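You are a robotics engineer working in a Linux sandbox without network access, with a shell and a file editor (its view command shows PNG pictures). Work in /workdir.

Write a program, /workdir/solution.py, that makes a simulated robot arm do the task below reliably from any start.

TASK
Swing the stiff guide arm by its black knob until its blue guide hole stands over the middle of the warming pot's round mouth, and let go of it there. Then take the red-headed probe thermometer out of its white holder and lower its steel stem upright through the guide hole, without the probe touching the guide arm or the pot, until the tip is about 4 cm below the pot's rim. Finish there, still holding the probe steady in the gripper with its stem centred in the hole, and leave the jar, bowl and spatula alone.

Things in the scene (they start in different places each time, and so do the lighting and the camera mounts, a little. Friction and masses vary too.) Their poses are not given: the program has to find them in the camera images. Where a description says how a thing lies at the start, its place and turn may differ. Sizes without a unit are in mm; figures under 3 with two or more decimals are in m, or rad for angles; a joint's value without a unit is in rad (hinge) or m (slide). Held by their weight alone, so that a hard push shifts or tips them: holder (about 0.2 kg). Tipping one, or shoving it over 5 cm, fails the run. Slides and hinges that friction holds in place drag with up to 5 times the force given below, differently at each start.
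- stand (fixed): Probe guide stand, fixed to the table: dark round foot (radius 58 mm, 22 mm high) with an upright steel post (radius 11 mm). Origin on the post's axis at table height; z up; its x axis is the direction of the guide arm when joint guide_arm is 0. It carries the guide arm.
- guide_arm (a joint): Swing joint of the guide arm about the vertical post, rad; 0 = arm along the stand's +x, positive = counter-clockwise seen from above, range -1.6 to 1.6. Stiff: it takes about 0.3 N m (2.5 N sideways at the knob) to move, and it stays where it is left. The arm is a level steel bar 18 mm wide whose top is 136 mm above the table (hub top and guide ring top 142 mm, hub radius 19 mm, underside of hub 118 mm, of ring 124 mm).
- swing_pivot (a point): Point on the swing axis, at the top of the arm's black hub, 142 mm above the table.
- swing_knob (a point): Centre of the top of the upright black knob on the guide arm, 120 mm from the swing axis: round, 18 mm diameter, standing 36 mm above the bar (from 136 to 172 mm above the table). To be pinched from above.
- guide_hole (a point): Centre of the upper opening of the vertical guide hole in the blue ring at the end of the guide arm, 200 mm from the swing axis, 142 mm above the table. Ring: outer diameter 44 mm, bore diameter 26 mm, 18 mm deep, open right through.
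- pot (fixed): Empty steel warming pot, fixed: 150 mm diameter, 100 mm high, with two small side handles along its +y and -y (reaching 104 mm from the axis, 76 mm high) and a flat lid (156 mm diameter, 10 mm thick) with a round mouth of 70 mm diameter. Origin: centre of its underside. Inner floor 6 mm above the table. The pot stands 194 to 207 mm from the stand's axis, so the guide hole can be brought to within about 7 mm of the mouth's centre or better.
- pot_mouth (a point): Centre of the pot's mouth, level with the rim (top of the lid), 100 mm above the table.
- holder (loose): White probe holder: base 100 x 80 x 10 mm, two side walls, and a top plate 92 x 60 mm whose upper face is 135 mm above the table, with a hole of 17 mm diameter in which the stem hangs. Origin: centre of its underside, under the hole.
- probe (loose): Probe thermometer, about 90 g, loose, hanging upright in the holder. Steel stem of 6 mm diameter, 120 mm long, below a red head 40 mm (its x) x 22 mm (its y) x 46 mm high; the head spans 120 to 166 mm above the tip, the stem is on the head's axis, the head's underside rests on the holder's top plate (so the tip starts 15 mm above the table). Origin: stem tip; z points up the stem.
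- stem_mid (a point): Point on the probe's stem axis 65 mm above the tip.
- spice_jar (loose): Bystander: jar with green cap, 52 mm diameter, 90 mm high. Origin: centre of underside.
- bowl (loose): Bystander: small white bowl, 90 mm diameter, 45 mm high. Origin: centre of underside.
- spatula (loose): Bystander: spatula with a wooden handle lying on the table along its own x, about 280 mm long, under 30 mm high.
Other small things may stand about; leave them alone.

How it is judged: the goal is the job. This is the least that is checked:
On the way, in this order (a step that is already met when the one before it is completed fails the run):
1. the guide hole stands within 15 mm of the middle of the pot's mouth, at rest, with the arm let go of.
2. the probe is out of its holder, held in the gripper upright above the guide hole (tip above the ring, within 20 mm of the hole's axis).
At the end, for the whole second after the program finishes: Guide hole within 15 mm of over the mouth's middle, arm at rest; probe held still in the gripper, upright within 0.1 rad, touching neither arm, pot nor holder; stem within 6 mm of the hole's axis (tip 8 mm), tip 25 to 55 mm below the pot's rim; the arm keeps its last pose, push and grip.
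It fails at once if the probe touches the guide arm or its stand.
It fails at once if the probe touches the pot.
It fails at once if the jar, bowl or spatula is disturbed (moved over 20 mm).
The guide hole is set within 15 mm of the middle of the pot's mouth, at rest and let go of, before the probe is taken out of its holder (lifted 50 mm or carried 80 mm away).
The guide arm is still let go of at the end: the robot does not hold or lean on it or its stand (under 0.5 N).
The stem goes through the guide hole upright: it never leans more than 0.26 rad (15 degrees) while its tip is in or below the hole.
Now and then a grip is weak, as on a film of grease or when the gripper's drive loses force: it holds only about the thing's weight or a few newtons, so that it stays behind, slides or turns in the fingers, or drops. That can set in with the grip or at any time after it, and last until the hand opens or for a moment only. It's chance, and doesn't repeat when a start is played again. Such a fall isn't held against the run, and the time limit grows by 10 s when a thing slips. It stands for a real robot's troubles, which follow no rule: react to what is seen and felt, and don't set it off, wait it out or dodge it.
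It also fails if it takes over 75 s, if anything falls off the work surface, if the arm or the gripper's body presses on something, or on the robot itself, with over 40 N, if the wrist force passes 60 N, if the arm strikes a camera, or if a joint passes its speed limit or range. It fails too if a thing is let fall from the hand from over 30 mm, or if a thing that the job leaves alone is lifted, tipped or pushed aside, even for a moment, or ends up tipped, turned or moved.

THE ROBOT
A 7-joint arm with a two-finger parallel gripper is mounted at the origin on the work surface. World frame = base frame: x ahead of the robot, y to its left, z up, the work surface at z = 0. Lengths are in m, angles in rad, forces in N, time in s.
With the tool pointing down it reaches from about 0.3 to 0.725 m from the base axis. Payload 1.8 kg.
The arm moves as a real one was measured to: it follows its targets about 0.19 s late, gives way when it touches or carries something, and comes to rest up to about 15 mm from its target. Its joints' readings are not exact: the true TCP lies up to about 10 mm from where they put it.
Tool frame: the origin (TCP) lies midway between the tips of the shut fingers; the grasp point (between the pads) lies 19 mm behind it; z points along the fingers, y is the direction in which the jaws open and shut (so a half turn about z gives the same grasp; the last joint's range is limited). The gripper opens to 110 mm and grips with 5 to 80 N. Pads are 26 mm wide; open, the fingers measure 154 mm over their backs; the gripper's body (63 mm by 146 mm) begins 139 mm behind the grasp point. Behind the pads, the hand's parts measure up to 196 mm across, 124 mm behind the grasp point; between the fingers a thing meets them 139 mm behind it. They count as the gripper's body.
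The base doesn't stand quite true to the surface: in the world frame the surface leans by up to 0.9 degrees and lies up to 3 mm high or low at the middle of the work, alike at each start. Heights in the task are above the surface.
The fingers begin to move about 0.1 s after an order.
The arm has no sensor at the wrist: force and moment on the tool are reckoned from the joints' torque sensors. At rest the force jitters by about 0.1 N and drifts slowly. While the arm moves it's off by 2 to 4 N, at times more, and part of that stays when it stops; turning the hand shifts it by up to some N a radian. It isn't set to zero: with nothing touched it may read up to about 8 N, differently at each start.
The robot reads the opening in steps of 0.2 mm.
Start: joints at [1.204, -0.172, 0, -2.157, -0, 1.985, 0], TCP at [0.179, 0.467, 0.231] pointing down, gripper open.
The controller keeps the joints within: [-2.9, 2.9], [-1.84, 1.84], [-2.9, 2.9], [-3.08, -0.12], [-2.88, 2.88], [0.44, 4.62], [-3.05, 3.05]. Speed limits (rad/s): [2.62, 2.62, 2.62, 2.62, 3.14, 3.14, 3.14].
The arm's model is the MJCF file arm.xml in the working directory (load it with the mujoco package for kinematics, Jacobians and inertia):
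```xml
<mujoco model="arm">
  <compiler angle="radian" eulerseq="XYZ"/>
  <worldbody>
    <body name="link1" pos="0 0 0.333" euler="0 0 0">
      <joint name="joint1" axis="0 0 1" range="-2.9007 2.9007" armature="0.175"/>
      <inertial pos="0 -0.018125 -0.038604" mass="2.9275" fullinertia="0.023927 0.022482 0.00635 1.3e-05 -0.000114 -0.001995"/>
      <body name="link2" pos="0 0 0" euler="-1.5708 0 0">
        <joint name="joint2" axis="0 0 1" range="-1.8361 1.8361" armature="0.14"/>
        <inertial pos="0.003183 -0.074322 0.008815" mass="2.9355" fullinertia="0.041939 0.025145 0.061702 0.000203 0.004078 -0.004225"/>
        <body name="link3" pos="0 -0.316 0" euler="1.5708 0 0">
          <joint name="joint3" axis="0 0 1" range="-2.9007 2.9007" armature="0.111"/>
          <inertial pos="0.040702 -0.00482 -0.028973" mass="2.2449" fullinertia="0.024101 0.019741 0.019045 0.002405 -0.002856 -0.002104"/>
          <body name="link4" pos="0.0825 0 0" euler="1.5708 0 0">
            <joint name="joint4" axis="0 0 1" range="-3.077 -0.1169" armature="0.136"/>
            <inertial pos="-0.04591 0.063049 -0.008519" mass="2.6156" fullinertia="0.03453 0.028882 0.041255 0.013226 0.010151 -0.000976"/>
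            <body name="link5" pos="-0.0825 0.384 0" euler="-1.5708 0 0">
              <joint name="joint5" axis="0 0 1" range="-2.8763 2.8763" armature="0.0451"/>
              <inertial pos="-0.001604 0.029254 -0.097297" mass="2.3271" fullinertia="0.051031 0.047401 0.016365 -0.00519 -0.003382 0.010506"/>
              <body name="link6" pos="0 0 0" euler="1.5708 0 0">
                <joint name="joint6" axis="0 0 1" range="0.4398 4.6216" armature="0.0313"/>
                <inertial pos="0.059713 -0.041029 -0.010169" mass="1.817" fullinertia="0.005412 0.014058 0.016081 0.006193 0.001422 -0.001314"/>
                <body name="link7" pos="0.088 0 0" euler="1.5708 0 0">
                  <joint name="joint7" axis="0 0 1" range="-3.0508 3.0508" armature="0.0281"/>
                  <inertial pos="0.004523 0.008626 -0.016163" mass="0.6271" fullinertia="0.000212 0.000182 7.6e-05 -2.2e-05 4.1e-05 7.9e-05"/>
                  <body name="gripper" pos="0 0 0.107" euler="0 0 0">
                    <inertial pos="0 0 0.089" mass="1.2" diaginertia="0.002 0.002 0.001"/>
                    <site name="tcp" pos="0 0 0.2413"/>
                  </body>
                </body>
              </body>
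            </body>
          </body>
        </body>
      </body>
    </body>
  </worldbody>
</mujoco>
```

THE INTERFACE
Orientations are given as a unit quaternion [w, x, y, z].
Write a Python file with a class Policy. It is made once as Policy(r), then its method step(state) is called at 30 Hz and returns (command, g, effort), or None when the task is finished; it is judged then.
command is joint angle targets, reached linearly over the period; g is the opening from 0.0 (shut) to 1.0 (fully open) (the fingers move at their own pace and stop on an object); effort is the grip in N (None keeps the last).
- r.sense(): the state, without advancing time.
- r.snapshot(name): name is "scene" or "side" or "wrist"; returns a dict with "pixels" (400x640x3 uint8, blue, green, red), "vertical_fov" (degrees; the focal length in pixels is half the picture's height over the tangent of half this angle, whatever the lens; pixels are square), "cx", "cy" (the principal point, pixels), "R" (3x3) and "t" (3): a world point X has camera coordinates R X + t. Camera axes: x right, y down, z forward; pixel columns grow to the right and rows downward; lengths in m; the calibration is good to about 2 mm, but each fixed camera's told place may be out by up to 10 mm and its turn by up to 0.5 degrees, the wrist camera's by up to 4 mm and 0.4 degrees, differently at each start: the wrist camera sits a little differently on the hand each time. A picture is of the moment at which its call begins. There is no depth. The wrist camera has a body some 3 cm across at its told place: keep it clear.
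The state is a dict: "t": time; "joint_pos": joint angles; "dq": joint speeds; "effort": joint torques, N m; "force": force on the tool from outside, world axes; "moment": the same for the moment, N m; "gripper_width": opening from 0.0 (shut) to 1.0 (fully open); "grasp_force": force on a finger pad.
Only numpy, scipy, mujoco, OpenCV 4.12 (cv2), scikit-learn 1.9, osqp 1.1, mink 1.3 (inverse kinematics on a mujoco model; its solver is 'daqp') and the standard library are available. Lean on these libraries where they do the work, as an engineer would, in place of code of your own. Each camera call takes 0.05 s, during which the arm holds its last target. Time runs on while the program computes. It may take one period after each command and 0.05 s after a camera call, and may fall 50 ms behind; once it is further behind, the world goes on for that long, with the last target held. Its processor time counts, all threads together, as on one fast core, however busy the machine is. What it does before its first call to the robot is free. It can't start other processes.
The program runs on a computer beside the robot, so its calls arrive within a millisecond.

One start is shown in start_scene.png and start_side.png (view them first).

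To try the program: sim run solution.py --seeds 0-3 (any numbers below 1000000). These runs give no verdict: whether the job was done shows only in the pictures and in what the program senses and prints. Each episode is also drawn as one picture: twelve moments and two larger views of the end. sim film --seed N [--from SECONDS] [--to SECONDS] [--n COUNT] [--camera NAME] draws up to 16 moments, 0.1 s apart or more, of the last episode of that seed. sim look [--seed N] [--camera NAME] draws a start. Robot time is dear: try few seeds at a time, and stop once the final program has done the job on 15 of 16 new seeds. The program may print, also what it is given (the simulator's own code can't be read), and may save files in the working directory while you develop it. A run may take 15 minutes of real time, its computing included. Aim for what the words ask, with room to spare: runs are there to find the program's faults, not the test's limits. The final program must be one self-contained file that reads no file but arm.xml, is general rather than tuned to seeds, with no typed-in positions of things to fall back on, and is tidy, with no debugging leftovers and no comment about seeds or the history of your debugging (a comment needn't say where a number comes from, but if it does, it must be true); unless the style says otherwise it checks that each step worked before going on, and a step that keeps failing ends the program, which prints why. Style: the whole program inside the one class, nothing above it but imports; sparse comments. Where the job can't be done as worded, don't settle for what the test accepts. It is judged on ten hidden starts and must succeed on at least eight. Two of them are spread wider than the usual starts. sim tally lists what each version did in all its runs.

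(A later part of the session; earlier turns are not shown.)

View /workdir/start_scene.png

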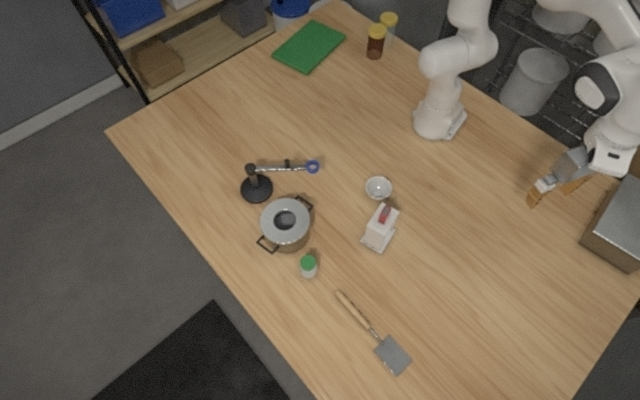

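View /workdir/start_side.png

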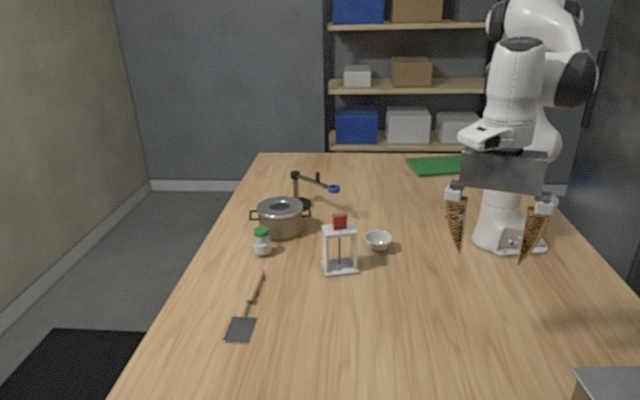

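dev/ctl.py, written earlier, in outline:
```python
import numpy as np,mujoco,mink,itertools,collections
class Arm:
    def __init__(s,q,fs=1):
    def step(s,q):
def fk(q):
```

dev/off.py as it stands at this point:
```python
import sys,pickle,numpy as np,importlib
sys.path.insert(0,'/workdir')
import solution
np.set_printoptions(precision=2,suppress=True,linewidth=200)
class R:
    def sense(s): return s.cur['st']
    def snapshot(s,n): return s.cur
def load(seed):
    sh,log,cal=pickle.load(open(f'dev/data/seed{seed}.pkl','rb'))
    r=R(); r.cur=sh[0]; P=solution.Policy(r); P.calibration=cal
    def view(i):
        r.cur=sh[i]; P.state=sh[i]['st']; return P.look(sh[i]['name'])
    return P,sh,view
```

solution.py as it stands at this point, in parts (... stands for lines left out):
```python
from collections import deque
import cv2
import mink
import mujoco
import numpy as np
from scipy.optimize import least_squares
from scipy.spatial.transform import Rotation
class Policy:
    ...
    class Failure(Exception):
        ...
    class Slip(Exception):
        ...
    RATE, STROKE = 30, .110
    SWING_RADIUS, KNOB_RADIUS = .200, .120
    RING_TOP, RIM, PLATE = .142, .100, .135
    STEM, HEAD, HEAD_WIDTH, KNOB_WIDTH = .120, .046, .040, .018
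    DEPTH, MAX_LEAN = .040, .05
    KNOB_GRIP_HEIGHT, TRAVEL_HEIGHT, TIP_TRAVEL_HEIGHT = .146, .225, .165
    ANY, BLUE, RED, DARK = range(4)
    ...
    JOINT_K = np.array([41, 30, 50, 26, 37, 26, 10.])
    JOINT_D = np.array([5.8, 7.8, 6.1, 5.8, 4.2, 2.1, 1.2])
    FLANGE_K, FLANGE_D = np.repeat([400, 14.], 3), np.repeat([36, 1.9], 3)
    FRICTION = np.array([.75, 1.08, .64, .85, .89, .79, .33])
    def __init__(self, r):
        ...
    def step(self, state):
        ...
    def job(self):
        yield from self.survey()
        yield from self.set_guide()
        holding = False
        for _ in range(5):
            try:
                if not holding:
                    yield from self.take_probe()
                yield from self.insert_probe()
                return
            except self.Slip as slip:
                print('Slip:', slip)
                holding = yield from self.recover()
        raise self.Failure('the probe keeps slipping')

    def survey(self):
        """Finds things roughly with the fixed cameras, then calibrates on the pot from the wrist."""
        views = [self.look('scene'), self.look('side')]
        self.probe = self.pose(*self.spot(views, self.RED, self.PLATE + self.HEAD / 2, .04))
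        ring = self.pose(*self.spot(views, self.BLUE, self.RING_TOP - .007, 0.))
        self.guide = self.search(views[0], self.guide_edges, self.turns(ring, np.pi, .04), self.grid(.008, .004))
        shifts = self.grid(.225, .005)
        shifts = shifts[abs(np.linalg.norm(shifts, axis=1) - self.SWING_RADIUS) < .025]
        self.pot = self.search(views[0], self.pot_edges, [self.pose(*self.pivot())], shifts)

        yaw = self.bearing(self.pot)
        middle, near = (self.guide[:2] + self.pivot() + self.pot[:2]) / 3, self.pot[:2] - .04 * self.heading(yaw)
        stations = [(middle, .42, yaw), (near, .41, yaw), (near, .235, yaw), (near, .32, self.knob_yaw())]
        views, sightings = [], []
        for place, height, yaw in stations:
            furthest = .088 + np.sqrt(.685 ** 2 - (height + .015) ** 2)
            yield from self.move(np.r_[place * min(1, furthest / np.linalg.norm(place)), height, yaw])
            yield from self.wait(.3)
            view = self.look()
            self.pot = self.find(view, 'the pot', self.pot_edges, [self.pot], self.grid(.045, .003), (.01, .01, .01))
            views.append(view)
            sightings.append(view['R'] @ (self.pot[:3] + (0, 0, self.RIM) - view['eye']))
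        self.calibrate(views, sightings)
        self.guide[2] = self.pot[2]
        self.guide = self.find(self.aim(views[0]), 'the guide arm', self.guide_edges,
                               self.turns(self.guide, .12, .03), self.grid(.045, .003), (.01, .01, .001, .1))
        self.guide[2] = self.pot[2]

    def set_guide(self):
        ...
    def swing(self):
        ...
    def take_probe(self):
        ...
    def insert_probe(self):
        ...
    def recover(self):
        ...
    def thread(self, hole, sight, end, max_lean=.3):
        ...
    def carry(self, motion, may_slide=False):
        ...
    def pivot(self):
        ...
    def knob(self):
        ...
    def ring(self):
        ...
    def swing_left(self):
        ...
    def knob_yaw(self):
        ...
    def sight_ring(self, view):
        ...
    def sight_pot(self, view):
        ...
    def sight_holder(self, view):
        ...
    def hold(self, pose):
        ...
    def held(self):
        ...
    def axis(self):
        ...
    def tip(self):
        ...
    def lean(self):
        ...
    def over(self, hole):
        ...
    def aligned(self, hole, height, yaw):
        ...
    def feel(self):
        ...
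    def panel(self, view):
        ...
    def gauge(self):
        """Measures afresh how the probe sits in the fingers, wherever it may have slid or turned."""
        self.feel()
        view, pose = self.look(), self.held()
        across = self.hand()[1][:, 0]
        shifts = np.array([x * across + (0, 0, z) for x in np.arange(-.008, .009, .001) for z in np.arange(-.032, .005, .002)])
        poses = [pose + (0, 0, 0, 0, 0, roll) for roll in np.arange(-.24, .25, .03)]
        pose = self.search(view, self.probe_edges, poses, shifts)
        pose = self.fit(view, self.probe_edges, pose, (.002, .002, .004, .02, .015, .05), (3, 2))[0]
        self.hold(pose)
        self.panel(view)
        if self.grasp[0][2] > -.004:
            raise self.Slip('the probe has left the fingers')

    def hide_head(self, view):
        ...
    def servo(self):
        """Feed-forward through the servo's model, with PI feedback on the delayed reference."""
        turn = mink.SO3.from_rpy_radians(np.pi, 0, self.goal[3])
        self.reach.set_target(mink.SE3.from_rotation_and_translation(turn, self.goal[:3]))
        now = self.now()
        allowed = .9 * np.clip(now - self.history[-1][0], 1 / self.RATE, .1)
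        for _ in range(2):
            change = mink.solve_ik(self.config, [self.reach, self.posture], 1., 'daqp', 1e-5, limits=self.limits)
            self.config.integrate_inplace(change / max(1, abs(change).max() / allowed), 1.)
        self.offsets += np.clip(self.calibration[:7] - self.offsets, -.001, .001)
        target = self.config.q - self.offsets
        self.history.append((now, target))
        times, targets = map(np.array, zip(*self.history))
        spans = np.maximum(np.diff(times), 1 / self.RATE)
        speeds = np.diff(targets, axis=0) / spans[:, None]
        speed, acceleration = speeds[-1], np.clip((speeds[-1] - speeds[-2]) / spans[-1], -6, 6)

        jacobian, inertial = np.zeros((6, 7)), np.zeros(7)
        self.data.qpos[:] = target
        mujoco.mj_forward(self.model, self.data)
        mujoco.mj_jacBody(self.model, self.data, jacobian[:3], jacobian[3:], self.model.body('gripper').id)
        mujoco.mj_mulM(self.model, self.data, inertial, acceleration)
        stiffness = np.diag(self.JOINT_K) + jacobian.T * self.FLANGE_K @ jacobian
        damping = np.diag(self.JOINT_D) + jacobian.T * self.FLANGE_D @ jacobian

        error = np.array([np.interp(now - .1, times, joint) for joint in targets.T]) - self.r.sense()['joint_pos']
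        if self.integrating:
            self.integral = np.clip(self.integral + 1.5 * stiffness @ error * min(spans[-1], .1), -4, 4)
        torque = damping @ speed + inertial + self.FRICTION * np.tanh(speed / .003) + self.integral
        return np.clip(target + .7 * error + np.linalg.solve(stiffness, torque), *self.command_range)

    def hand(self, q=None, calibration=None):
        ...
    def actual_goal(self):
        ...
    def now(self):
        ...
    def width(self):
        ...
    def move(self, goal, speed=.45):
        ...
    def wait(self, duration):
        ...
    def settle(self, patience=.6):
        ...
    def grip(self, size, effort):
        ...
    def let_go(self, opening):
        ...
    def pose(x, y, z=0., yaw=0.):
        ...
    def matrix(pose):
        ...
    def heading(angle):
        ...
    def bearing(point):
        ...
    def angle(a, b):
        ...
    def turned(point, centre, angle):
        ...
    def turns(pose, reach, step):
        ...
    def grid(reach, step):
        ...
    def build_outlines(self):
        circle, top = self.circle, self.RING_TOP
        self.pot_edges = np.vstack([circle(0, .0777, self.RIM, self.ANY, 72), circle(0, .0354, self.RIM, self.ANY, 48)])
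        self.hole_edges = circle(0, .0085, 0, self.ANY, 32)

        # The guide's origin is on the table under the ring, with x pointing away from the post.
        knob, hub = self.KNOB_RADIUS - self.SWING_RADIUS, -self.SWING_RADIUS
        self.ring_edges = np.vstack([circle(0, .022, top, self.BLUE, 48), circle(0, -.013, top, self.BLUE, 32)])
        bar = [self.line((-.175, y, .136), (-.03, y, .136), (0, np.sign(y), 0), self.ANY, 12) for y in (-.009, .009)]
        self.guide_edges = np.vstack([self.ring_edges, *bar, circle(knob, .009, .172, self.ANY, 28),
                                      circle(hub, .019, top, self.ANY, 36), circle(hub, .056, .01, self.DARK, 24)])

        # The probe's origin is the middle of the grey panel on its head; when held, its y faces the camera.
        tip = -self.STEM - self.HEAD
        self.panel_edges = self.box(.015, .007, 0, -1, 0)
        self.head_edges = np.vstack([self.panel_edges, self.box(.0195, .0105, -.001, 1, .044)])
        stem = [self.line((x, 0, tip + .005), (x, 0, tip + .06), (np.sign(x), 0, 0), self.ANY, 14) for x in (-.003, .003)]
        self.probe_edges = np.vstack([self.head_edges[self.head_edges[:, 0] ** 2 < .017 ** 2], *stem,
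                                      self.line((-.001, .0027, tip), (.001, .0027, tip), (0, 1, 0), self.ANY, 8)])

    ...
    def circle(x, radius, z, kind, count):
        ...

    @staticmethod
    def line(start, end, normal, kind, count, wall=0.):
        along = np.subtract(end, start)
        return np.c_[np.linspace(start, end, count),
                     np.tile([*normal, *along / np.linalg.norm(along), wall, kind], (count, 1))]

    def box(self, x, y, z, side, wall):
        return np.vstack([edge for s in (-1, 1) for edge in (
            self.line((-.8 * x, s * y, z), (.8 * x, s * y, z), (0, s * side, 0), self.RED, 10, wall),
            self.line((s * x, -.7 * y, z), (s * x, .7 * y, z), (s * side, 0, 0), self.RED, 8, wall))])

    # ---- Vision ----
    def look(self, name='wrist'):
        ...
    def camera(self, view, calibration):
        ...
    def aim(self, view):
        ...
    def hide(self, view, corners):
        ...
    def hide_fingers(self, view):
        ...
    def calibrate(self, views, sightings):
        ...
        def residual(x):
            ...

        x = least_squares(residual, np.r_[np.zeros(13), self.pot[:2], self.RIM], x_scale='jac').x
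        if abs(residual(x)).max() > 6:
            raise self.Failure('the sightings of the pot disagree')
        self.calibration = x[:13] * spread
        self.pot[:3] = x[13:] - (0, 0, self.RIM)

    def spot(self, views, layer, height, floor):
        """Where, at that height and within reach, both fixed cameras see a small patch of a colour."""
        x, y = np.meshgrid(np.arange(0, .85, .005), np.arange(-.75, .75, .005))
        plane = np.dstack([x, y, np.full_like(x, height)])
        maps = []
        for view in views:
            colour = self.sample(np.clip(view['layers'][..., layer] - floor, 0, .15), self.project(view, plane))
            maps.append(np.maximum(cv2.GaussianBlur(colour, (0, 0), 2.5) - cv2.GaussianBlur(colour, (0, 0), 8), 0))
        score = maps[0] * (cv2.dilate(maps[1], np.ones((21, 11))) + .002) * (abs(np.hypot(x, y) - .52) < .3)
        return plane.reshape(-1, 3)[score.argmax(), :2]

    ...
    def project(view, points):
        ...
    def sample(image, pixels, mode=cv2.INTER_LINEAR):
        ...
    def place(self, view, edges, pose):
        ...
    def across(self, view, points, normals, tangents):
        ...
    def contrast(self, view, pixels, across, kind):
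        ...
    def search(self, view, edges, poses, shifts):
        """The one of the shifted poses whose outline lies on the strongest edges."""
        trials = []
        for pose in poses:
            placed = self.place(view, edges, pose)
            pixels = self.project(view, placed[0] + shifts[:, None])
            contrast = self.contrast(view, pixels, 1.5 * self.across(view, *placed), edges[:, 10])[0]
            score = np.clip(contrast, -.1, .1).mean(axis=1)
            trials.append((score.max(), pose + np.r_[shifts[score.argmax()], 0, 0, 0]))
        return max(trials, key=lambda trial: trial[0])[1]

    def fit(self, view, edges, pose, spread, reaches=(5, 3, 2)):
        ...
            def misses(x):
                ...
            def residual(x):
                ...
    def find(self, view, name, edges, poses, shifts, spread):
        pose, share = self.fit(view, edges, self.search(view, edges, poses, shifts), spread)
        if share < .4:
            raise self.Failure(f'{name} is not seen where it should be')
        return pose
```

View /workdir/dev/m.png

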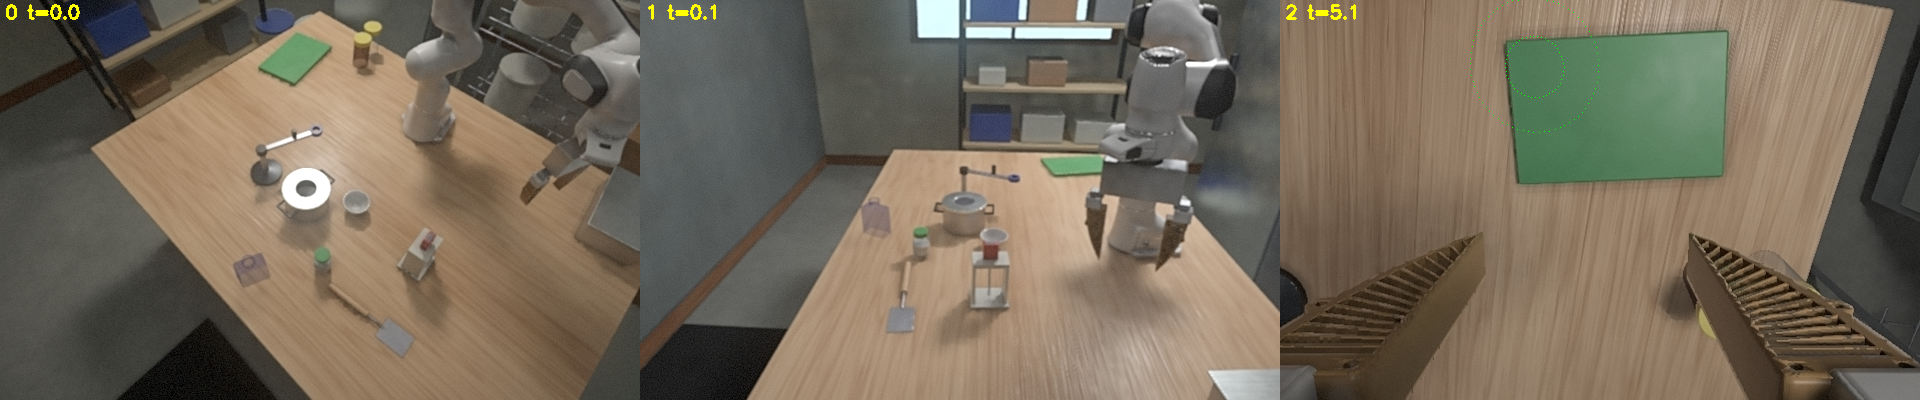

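```bash
cd /workdir; cat > dev/e4.py <<'E'
import pickle,time
class Policy:
    def __init__(s,r):
        st=r.sense(); pickle.dump([dict(r.snapshot(n),name=n,st=st) for n in ('scene','side')],open('dev/data/f_%d.pkl'%(time.time()*1e6),'wb'))
    def step(s,st): return None
E
sim run dev/e4.py --seeds 100-135 | tail -1; ls dev/data/f_* | wc -l
cat > dev/ctl2.py <<'E'
import sys,re,itertools; sys.path.insert(0,'dev')
from ctl import Arm,np
src=open('solution.py').read()
class R:
    def __init__(s,fs): s.q=np.array([1.204,-.172,0,-2.157,0,1.985,0]); s.A=Arm(s.q,fs); s.t=0; s.dq=np.zeros(7)
    def sense(s): return dict(t=s.t,joint_pos=s.q,dq=s.dq,force=np.zeros(3),gripper_width=1)
    def go(s,c): q=s.A.step(c); s.dq=s.A.d.qvel.copy(); s.q=q; s.t+=1/30
def run(kp,ki,lam,v0,fs):
    t=src.replace('target + .7 * error',f'target + {kp} * error').replace('1.5 * stiffness',f'{ki} * stiffness').replace('np.tanh(speed / .003)',f'np.tanh((speed + {lam} * error) / {v0})')
    ns={}; exec(t,ns); r=R(fs); P=ns['Policy'](r); rest=[]; path=[]; mv=[]
    def tip(): p,Rm=P.hand(); return p+Rm[:,2]*.1
    def job():
        for x,y in ((.52,-.18),(.68,0),(.6,-.1)):
            yield from P.move(np.array([.5,.22,.144,1.6])); yield from P.wait(.7)
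            if x==.52: r.A.F[:]=0,0,-.9
            for _ in P.move(np.array([.5,.22,.29,1.6]),.16): yield; path.append(np.linalg.norm(tip()[:2]-P.goal[:2]))
            yield from P.move(np.array([x,y,.29,1.]))
            for g in ([x,y,.282],[x+.001,y+.0015,.282],[x+.001,y+.0015,.243],[x+.001,y+.0015,.186]):
                for _ in P.move(np.r_[g,1.],.1): yield; g[2]<.28 and path.append(np.linalg.norm(tip()[:2]-P.goal[:2]))
                yield from P.wait(.4); rest.append(np.linalg.norm(tip()[:2]-P.goal[:2])); mv.append(abs(r.dq).max())
    P.plan=job(); k=0
    while (o:=P.step(r.sense())):
        r.go(o[0]); k+=1
        if k%6==0: r.go(o[0])
    return np.array([np.mean(rest),np.max(rest),np.max(path),np.max(mv)])*1000
if __name__=='__main__':
    from multiprocessing import Pool
    Ps=list(itertools.product([.7,1.2],[.7,1.5],[0,1,2.5,5],[.003,.006]))
    res=Pool(4).starmap(run,[(*p,fs) for p in Ps for fs in (.85,1,1.15)]); res=np.array(res).reshape(len(Ps),3,4)
    np.set_printoptions(precision=2)
    for i in np.argsort((res[:,:,:3]*[2,1,1]).sum((1,2)))[:10].tolist()+[Ps.index((.7,1.5,0,.003))]: print(Ps[i],*res[i])
E
OMP_NUM_THREADS=1 OPENBLAS_NUM_THREADS=1 python dev/ctl2.py
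```

```text
36 run
36
(0.7, 0.7, 2.5, 0.003) [ 0.7   1.76  1.76 51.23] [ 0.4   0.64  0.82 15.66] [ 0.44  0.68  1.49 12.15]
(0.7, 0.7, 5, 0.006) [ 0.71  1.58  1.81 52.12] [ 0.34  0.68  0.85 15.93] [ 0.49  0.72  1.57 11.82]
(0.7, 0.7, 2.5, 0.006) [ 0.48  1.28  1.91 31.58] [ 0.53  0.88  1.17 13.94] [0.52 1.05 1.59 4.35]
(0.7, 0.7, 5, 0.003) [ 1.03  1.85  2.02 63.59] [ 0.35  0.6   0.89 17.48] [ 0.42  0.9   1.5  14.27]
(0.7, 0.7, 1, 0.003) [ 0.46  0.96  1.96 26.45] [ 0.56  1.16  1.39 11.52] [0.56 1.29 1.52 3.96]
(0.7, 1.5, 5, 0.003) [ 1.01  1.9   2.34 65.04] [ 0.4   0.67  0.85 21.53] [ 0.31  0.79  1.73 17.4 ]
(0.7, 1.5, 2.5, 0.003) [ 0.82  1.92  2.39 53.15] [ 0.36  0.82  1.02 20.  ] [ 0.4   0.86  1.81 15.92]
(0.7, 1.5, 5, 0.006) [ 0.75  1.78  2.63 54.5 ] [ 0.41  0.91  1.01 20.49] [ 0.4   0.85  2.15 15.61]
(0.7, 1.5, 1, 0.003) [ 0.49  1.3   2.54 34.92] [ 0.55  1.07  1.24 17.02] [0.57 1.31 2.07 5.54]
(0.7, 0.7, 1, 0.006) [ 0.58  0.93  2.09 10.74] [0.45 1.25 1.58 7.07] [0.72 1.8  1.65 2.16]
(0.7, 1.5, 0, 0.003) [0.86 1.96 2.63 8.11] [0.59 1.77 1.87 2.34] [0.9  2.09 2.17 1.27]
```

```bash
cd /workdir; python - <<'E'
s=open('solution.py').read()
def between(a,b,new):
    global s
    i=s.index(a); j=s.index(b,i); s=s[:i]+new+s[j:]
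def rep(a,b):
    global s
    assert s.count(a)==1,(a,s.count(a)); s=s.replace(a,b)
rep('1.5 * stiffness','.8 * stiffness'); rep('        torque = damping @ speed + inertial + self.FRICTION * np.tanh(speed / .003) + self.integral\n','        friction = self.FRICTION * np.tanh((speed + 1.5 * error) / .003)\n        torque = damping @ speed + inertial + friction + self.integral\n')
between('    def survey(self):','        yaw = self.bearing(self.pot)','''    def locate(self):
        """Places things roughly: patches of colour in the fixed cameras propose, outlines decide."""
        views = [self.look('scene'), self.look('side')]
        shifts = self.grid(.22, .004)
        shifts = shifts[abs(np.linalg.norm(shifts, axis=1) - self.SWING_RADIUS) < .02]
        layouts, probes = [], []
        for x, y in self.spots(views, self.BLUE, self.RING_TOP - .007, 0.):
            fit, guide = self.search(views[0], self.guide_edges[::2], self.turns(self.pose(x, y), np.pi, .04), self.grid(.008, .004))
            pivot = guide[:2] - self.SWING_RADIUS * self.heading(guide[3])
            pot_fit, pot = self.search(views[0], self.pot_edges[::2], [self.pose(*pivot)], shifts)
            layouts.append((fit + pot_fit, guide, pot))
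        for x, y in self.spots(views, self.RED, self.PLATE + self.HEAD / 2, .04):
            poses = self.turns(self.pose(x, y, self.PLATE + self.HEAD), np.pi / 2, .1)
            probes.append(self.search(views[0], self.seated_edges, poses, self.grid(.016, .004)))
        layout_fit, self.guide, self.pot = max(layouts, key=lambda layout: layout[0])
        probe_fit, self.probe = max(probes, key=lambda probe: probe[0])
        self.dbg = layouts, probes

    def survey(self):
        """Looks at the pot from several places to calibrate the arm and its camera, and fixes the guide."""
''')
rep("        yield from self.survey()\n","        self.locate()\n        yield from self.survey()\n")
between('    def spot(self','        x, y = np.meshgrid','''    def spots(self, views, layer, height, floor):
        """The few places, at that height and within reach, where the cameras best see a patch of a colour."""
''')
rep("        return plane.reshape(-1, 3)[score.argmax(), :2]\n","""        peaks = score == cv2.dilate(score, np.ones((15, 15)))
        return plane[peaks][np.argsort(-score[peaks])[:4], :2]
""")
rep("return max(trials, key=lambda trial: trial[0])[1]","return max(trials, key=lambda trial: trial[0])")
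rep('"""The one of the shifted poses whose outline lies on the strongest edges."""','"""The best mean edge contrast along the outline among the shifted poses, and that pose."""')
rep("self.search(view, edges, poses, shifts), spread)","self.search(view, edges, poses, shifts)[1], spread)")
rep("pose = self.search(view, self.probe_edges, poses, shifts)","pose = self.search(view, self.probe_edges, poses, shifts)[1]")
between("        self.panel_edges = ","        stem = [",'''        self.panel_edges = self.box(.015, .007, 0, -1, self.RED)
        shell = self.box(.0195, .0105, -.001, 1, self.RED, .044)
        self.head_edges = np.vstack([self.panel_edges, shell])
        self.seated_edges = np.vstack([shell, self.box(.046, .030, -self.HEAD, 1, self.ANY)])
''')
rep("def box(self, x, y, z, side, wall):","def box(self, x, y, z, side, kind, wall=0.):"); rep("self.RED, 10, wall","kind, 10, wall"); rep("self.RED, 8, wall","kind, 8, wall")
open('solution.py','w').write(s)
E
cat > dev/t4.py <<'E'
import sys; sys.path.insert(0,'dev')
from off import *
import glob,time,cv2
np.set_printoptions(precision=3)
class R2:
    def __init__(s,sh): s.sh=sh
    def sense(s): return s.sh[0]['st']
    def snapshot(s,n): return s.sh[n=='side']
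ims=[]
S=[pickle.load(open(f,'rb')) for f in sorted(glob.glob('dev/data/f_*'))]+[pickle.load(open(f'dev/data/seed{i}.pkl','rb'))[0] for i in range(12)]
for k,sh in enumerate(S):
    P=solution.Policy(R2(sh)); t=time.time(); P.locate(); t=time.time()-t; L,Q=P.dbg
    print(k,'%.2f'%t,np.array([l[0] for l in L]),np.array([q[0] for q in Q]),'ring',P.guide[[0,1,3]],'pot r %.2f'%np.hypot(*P.pot[:2]),'sw %.2f'%P.swing_left(),P.probe[[0,1,3]])
    v=P.look('scene'); im=sh[0]['pixels'].copy()
    for e,p in ((P.guide_edges,P.guide),(P.pot_edges,P.pot),(P.seated_edges,P.probe)):
        for u in P.project(v,P.place(v,e,p)[0])[::2].round().astype(int): im[u[1],u[0]]=0,255,0
    ims.append(im[95:315,205:455])
cv2.imwrite('dev/m.png',np.vstack([np.hstack(ims[i:i+8]) for i in range(0,48,8)]))
E
python dev/t4.py
```

View /workdir/dev/m.png

```text
0 0.31 [0.174 0.097 0.136 0.096] [0.068 0.026 0.052 0.011] ring [ 0.439 -0.206  2.338] pot r 0.62 sw -0.89 [ 0.561  0.121 -0.171]
1 0.30 [0.177 0.095 0.145 0.026] [0.063 0.051 0.006 0.006] ring [ 0.474 -0.187  2.538] pot r 0.66 sw -1.03 [ 0.502  0.141 -0.471]
2 0.32 [0.168 0.101 0.095 0.032] [0.068 0.054 0.033 0.025] ring [ 0.42  -0.312  2.898] pot r 0.59 sw -1.05 [0.528 0.236 0.229]
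3 0.31 [0.173 0.097 0.027 0.027] [0.067 0.029 0.051 0.034] ring [ 0.458 -0.212  2.458] pot r 0.64 sw -0.93 [ 0.561  0.195 -0.171]
4 0.31 [0.17  0.093 0.025 0.024] [0.064 0.037 0.043 0.   ] ring [ 0.445 -0.025  2.538] pot r 0.64 sw -1.11 [0.509 0.277 0.429]
5 0.32 [0.177 0.096 0.099 0.034] [0.064 0.    0.    0.   ] ring [ 0.414 -0.102  2.538] pot r 0.58 sw -0.99 [0.572 0.295 0.029]
6 0.32 [0.173 0.1   0.138 0.089] [0.063 0.027 0.05  0.031] ring [ 0.379 -0.217  2.778] pot r 0.61 sw -1.39 [0.443 0.34  0.029]
7 0.32 [0.171 0.101 0.134 0.09 ] [0.067 0.052 0.026 0.031] ring [ 0.424 -0.227  2.538] pot r 0.63 sw -1.08 [0.444 0.321 0.129]
8 0.31 [0.176 0.1   0.093 0.09 ] [0.072 0.048 0.    0.   ] ring [ 0.454 -0.226  2.498] pot r 0.69 sw -1.21 [ 0.407  0.215 -0.071]
9 0.31 [0.097 0.142 0.097 0.026] [0.052 0.052 0.029 0.   ] ring [0.704 0.065 1.338] pot r 0.70 sw 0.04 [0.492 0.275 0.029]
10 0.32 [0.162 0.097 0.139 0.098] [0.064 0.05  0.027 0.   ] ring [ 0.414 -0.147  2.538] pot r 0.60 sw -1.05 [ 0.408  0.141 -0.171]
11 0.32 [0.173 0.094 0.026 0.023] [0.065 0.049 0.024 0.028] ring [ 0.403 -0.152  2.698] pot r 0.55 sw -0.93 [ 0.551  0.226 -0.571]
12 0.31 [0.179 0.098 0.031 0.028] [0.066 0.05  0.036 0.   ] ring [ 0.513 -0.132  2.378] pot r 0.70 sw -0.99 [0.379 0.341 0.429]
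13 0.32 [0.174 0.105 0.131 0.092] [0.058 0.027 0.    0.   ] ring [ 0.334 -0.272  2.618] pot r 0.48 sw -0.75 [0.577 0.371 0.529]
14 0.31 [0.164 0.094 0.102 0.022] [0.068 0.029 0.051 0.   ] ring [ 0.334 -0.266  2.418] pot r 0.50 sw -0.69 [ 0.506  0.146 -0.871]
15 0.31 [0.172 0.092 0.028 0.028] [0.061 0.049 0.    0.   ] ring [ 0.429 -0.091  2.418] pot r 0.59 sw -0.91 [ 0.377  0.195 -0.471]
16 0.32 [0.177 0.089 0.025 0.024] [0.073 0.051 0.    0.   ] ring [ 0.423 -0.157  2.738] pot r 0.56 sw -0.94 [ 0.488  0.37  -0.071]
17 0.32 [0.164 0.093 0.045 0.046] [0.057 0.048 0.031 0.   ] ring [ 0.475 -0.022  2.298] pot r 0.64 sw -0.89 [ 0.543  0.384 -0.271]
18 0.32 [0.174 0.086 0.029 0.024] [0.072 0.049 0.032 0.   ] ring [ 0.474 -0.172  2.258] pot r 0.68 sw -1.02 [0.577 0.297 0.629]
19 0.32 [0.174 0.099 0.134 0.095] [0.073 0.057 0.    0.   ] ring [ 0.424 -0.247  2.698] pot r 0.70 sw -1.51 [0.528 0.335 0.329]
20 0.31 [0.17  0.092 0.095 0.138] [0.06  0.052 0.03  0.   ] ring [ 0.364 -0.282  2.778] pot r 0.55 sw -1.09 [ 0.442  0.195 -0.271]
21 0.31 [0.18  0.092 0.094 0.024] [0.066 0.051 0.    0.   ] ring [ 0.454 -0.047  2.338] pot r 0.56 sw -0.61 [0.368 0.305 0.129]
22 0.33 [0.178 0.092 0.095 0.029] [0.068 0.05  0.032 0.   ] ring [ 0.519 -0.142  2.218] pot r 0.67 sw -0.75 [ 0.523  0.275 -0.071]
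23 0.34 [0.169 0.094 0.083 0.031] [0.071 0.052 0.    0.   ] ring [ 0.369 -0.317  2.658] pot r 0.58 sw -1.07 [ 0.542  0.206 -0.471]
24 0.32 [0.17  0.094 0.101 0.028] [0.062 0.032 0.    0.   ] ring [ 0.503 -0.112  2.738] pot r 0.62 sw -0.83 [0.493 0.355 0.029]
25 0.34 [0.174 0.093 0.028 0.024] [0.06  0.033 0.    0.   ] ring [ 0.414 -0.216  2.658] pot r 0.60 sw -1.07 [0.557 0.225 0.429]
26 0.32 [0.165 0.081 0.025 0.034] [0.07  0.048 0.024 0.   ] ring [ 0.394 -0.222  2.938] pot r 0.59 sw -1.35 [ 0.553  0.364 -0.071]
27 0.33 [0.168 0.092 0.029 0.023] [0.058 0.03  0.    0.   ] ring [ 0.405 -0.22   2.778] pot r 0.56 sw -0.98 [ 0.541  0.3   -0.571]
28 0.33 [0.174 0.091 0.093 0.141] [0.062 0.054 0.004 0.011] ring [ 0.449 -0.197  2.458] pot r 0.61 sw -0.87 [ 0.597  0.196 -0.471]
29 0.34 [0.164 0.096 0.133 0.13 ] [0.067 0.05  0.    0.   ] ring [ 0.511 -0.095  2.738] pot r 0.63 sw -0.83 [0.541 0.327 0.929]
30 0.32 [0.169 0.096 0.136 0.026] [0.067 0.057 0.03  0.011] ring [ 0.431 -0.122  2.618] pot r 0.58 sw -0.90 [0.578 0.197 0.329]
31 0.33 [0.164 0.081 0.028 0.027] [0.061 0.05  0.027 0.   ] ring [ 0.33  -0.267  2.618] pot r 0.54 sw -1.09 [0.462 0.211 0.529]
32 0.31 [0.171 0.093 0.136 0.089] [0.067 0.054 0.028 0.   ] ring [ 0.455 -0.226  2.578] pot r 0.60 sw -0.78 [0.548 0.147 0.329]
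33 0.32 [0.178 0.095 0.025 0.026] [0.062 0.05  0.023 0.   ] ring [ 0.418 -0.252  2.858] pot r 0.64 sw -1.37 [0.587 0.325 0.129]
34 0.32 [0.176 0.096 0.026 0.032] [0.064 0.05  0.029 0.008] ring [ 0.423 -0.142  2.738] pot r 0.56 sw -0.90 [ 0.437  0.325 -0.271]
35 0.32 [0.17  0.083 0.023 0.023] [0.069 0.023 0.048 0.03 ] ring [ 0.415 -0.246  2.698] pot r 0.60 sw -1.04 [ 0.497  0.304 -0.671]
36 0.33 [0.174 0.092 0.029 0.028] [0.063 0.026 0.    0.   ] ring [ 0.519 -0.052  2.458] pot r 0.67 sw -0.89 [ 0.506  0.27  -0.671]
37 0.32 [0.173 0.092 0.089 0.088] [0.073 0.053 0.025 0.034] ring [ 0.45  -0.167  2.578] pot r 0.59 sw -0.85 [0.583 0.251 0.329]
38 0.32 [0.179 0.101 0.105 0.035] [0.064 0.052 0.028 0.035] ring [ 0.455 -0.076  2.218] pot r 0.58 sw -0.67 [ 0.567  0.33  -0.571]
39 0.34 [0.179 0.096 0.032 0.029] [0.064 0.048 0.    0.   ] ring [ 0.479 -0.082  2.338] pot r 0.62 sw -0.77 [ 0.463  0.261 -0.071]
40 0.33 [0.17  0.099 0.033 0.029] [0.064 0.03  0.051 0.   ] ring [ 0.462 -0.187  2.378] pot r 0.66 sw -1.01 [0.638 0.271 0.029]
41 0.33 [0.174 0.095 0.143 0.096] [0.068 0.026 0.    0.   ] ring [ 0.384 -0.237  2.698] pot r 0.60 sw -1.25 [ 0.392  0.275 -0.071]
42 0.33 [0.168 0.092 0.027 0.028] [0.052 0.028 0.    0.   ] ring [ 0.542 -0.046  2.338] pot r 0.68 sw -0.75 [0.518 0.242 0.829]
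43 0.34 [0.176 0.088 0.026 0.027] [0.062 0.035 0.046 0.   ] ring [ 0.501 -0.076  2.538] pot r 0.65 sw -0.91 [ 0.576  0.2   -0.471]
44 0.32 [0.089 0.089 0.086 0.086] [0.063 0.02  0.    0.   ] ring [ 0.118 -0.742  1.018] pot r 0.76 sw 0.01 [0.472 0.316 0.129]
45 0.34 [0.176 0.099 0.094 0.136] [0.068 0.05  0.028 0.058] ring [ 0.35  -0.247  2.938] pot r 0.49 sw -1.03 [ 0.526  0.196 -0.971]
46 0.33 [0.173 0.094 0.025 0.025] [0.056 0.022 0.031 0.052] ring [ 0.419 -0.157  2.338] pot r 0.63 sw -1.10 [ 0.446  0.241 -0.571]
47 0.32 [0.17  0.1   0.132 0.028] [0.06  0.056 0.032 0.   ] ring [ 0.349 -0.277  2.618] pot r 0.54 sw -0.99 [0.532 0.191 0.129]
```

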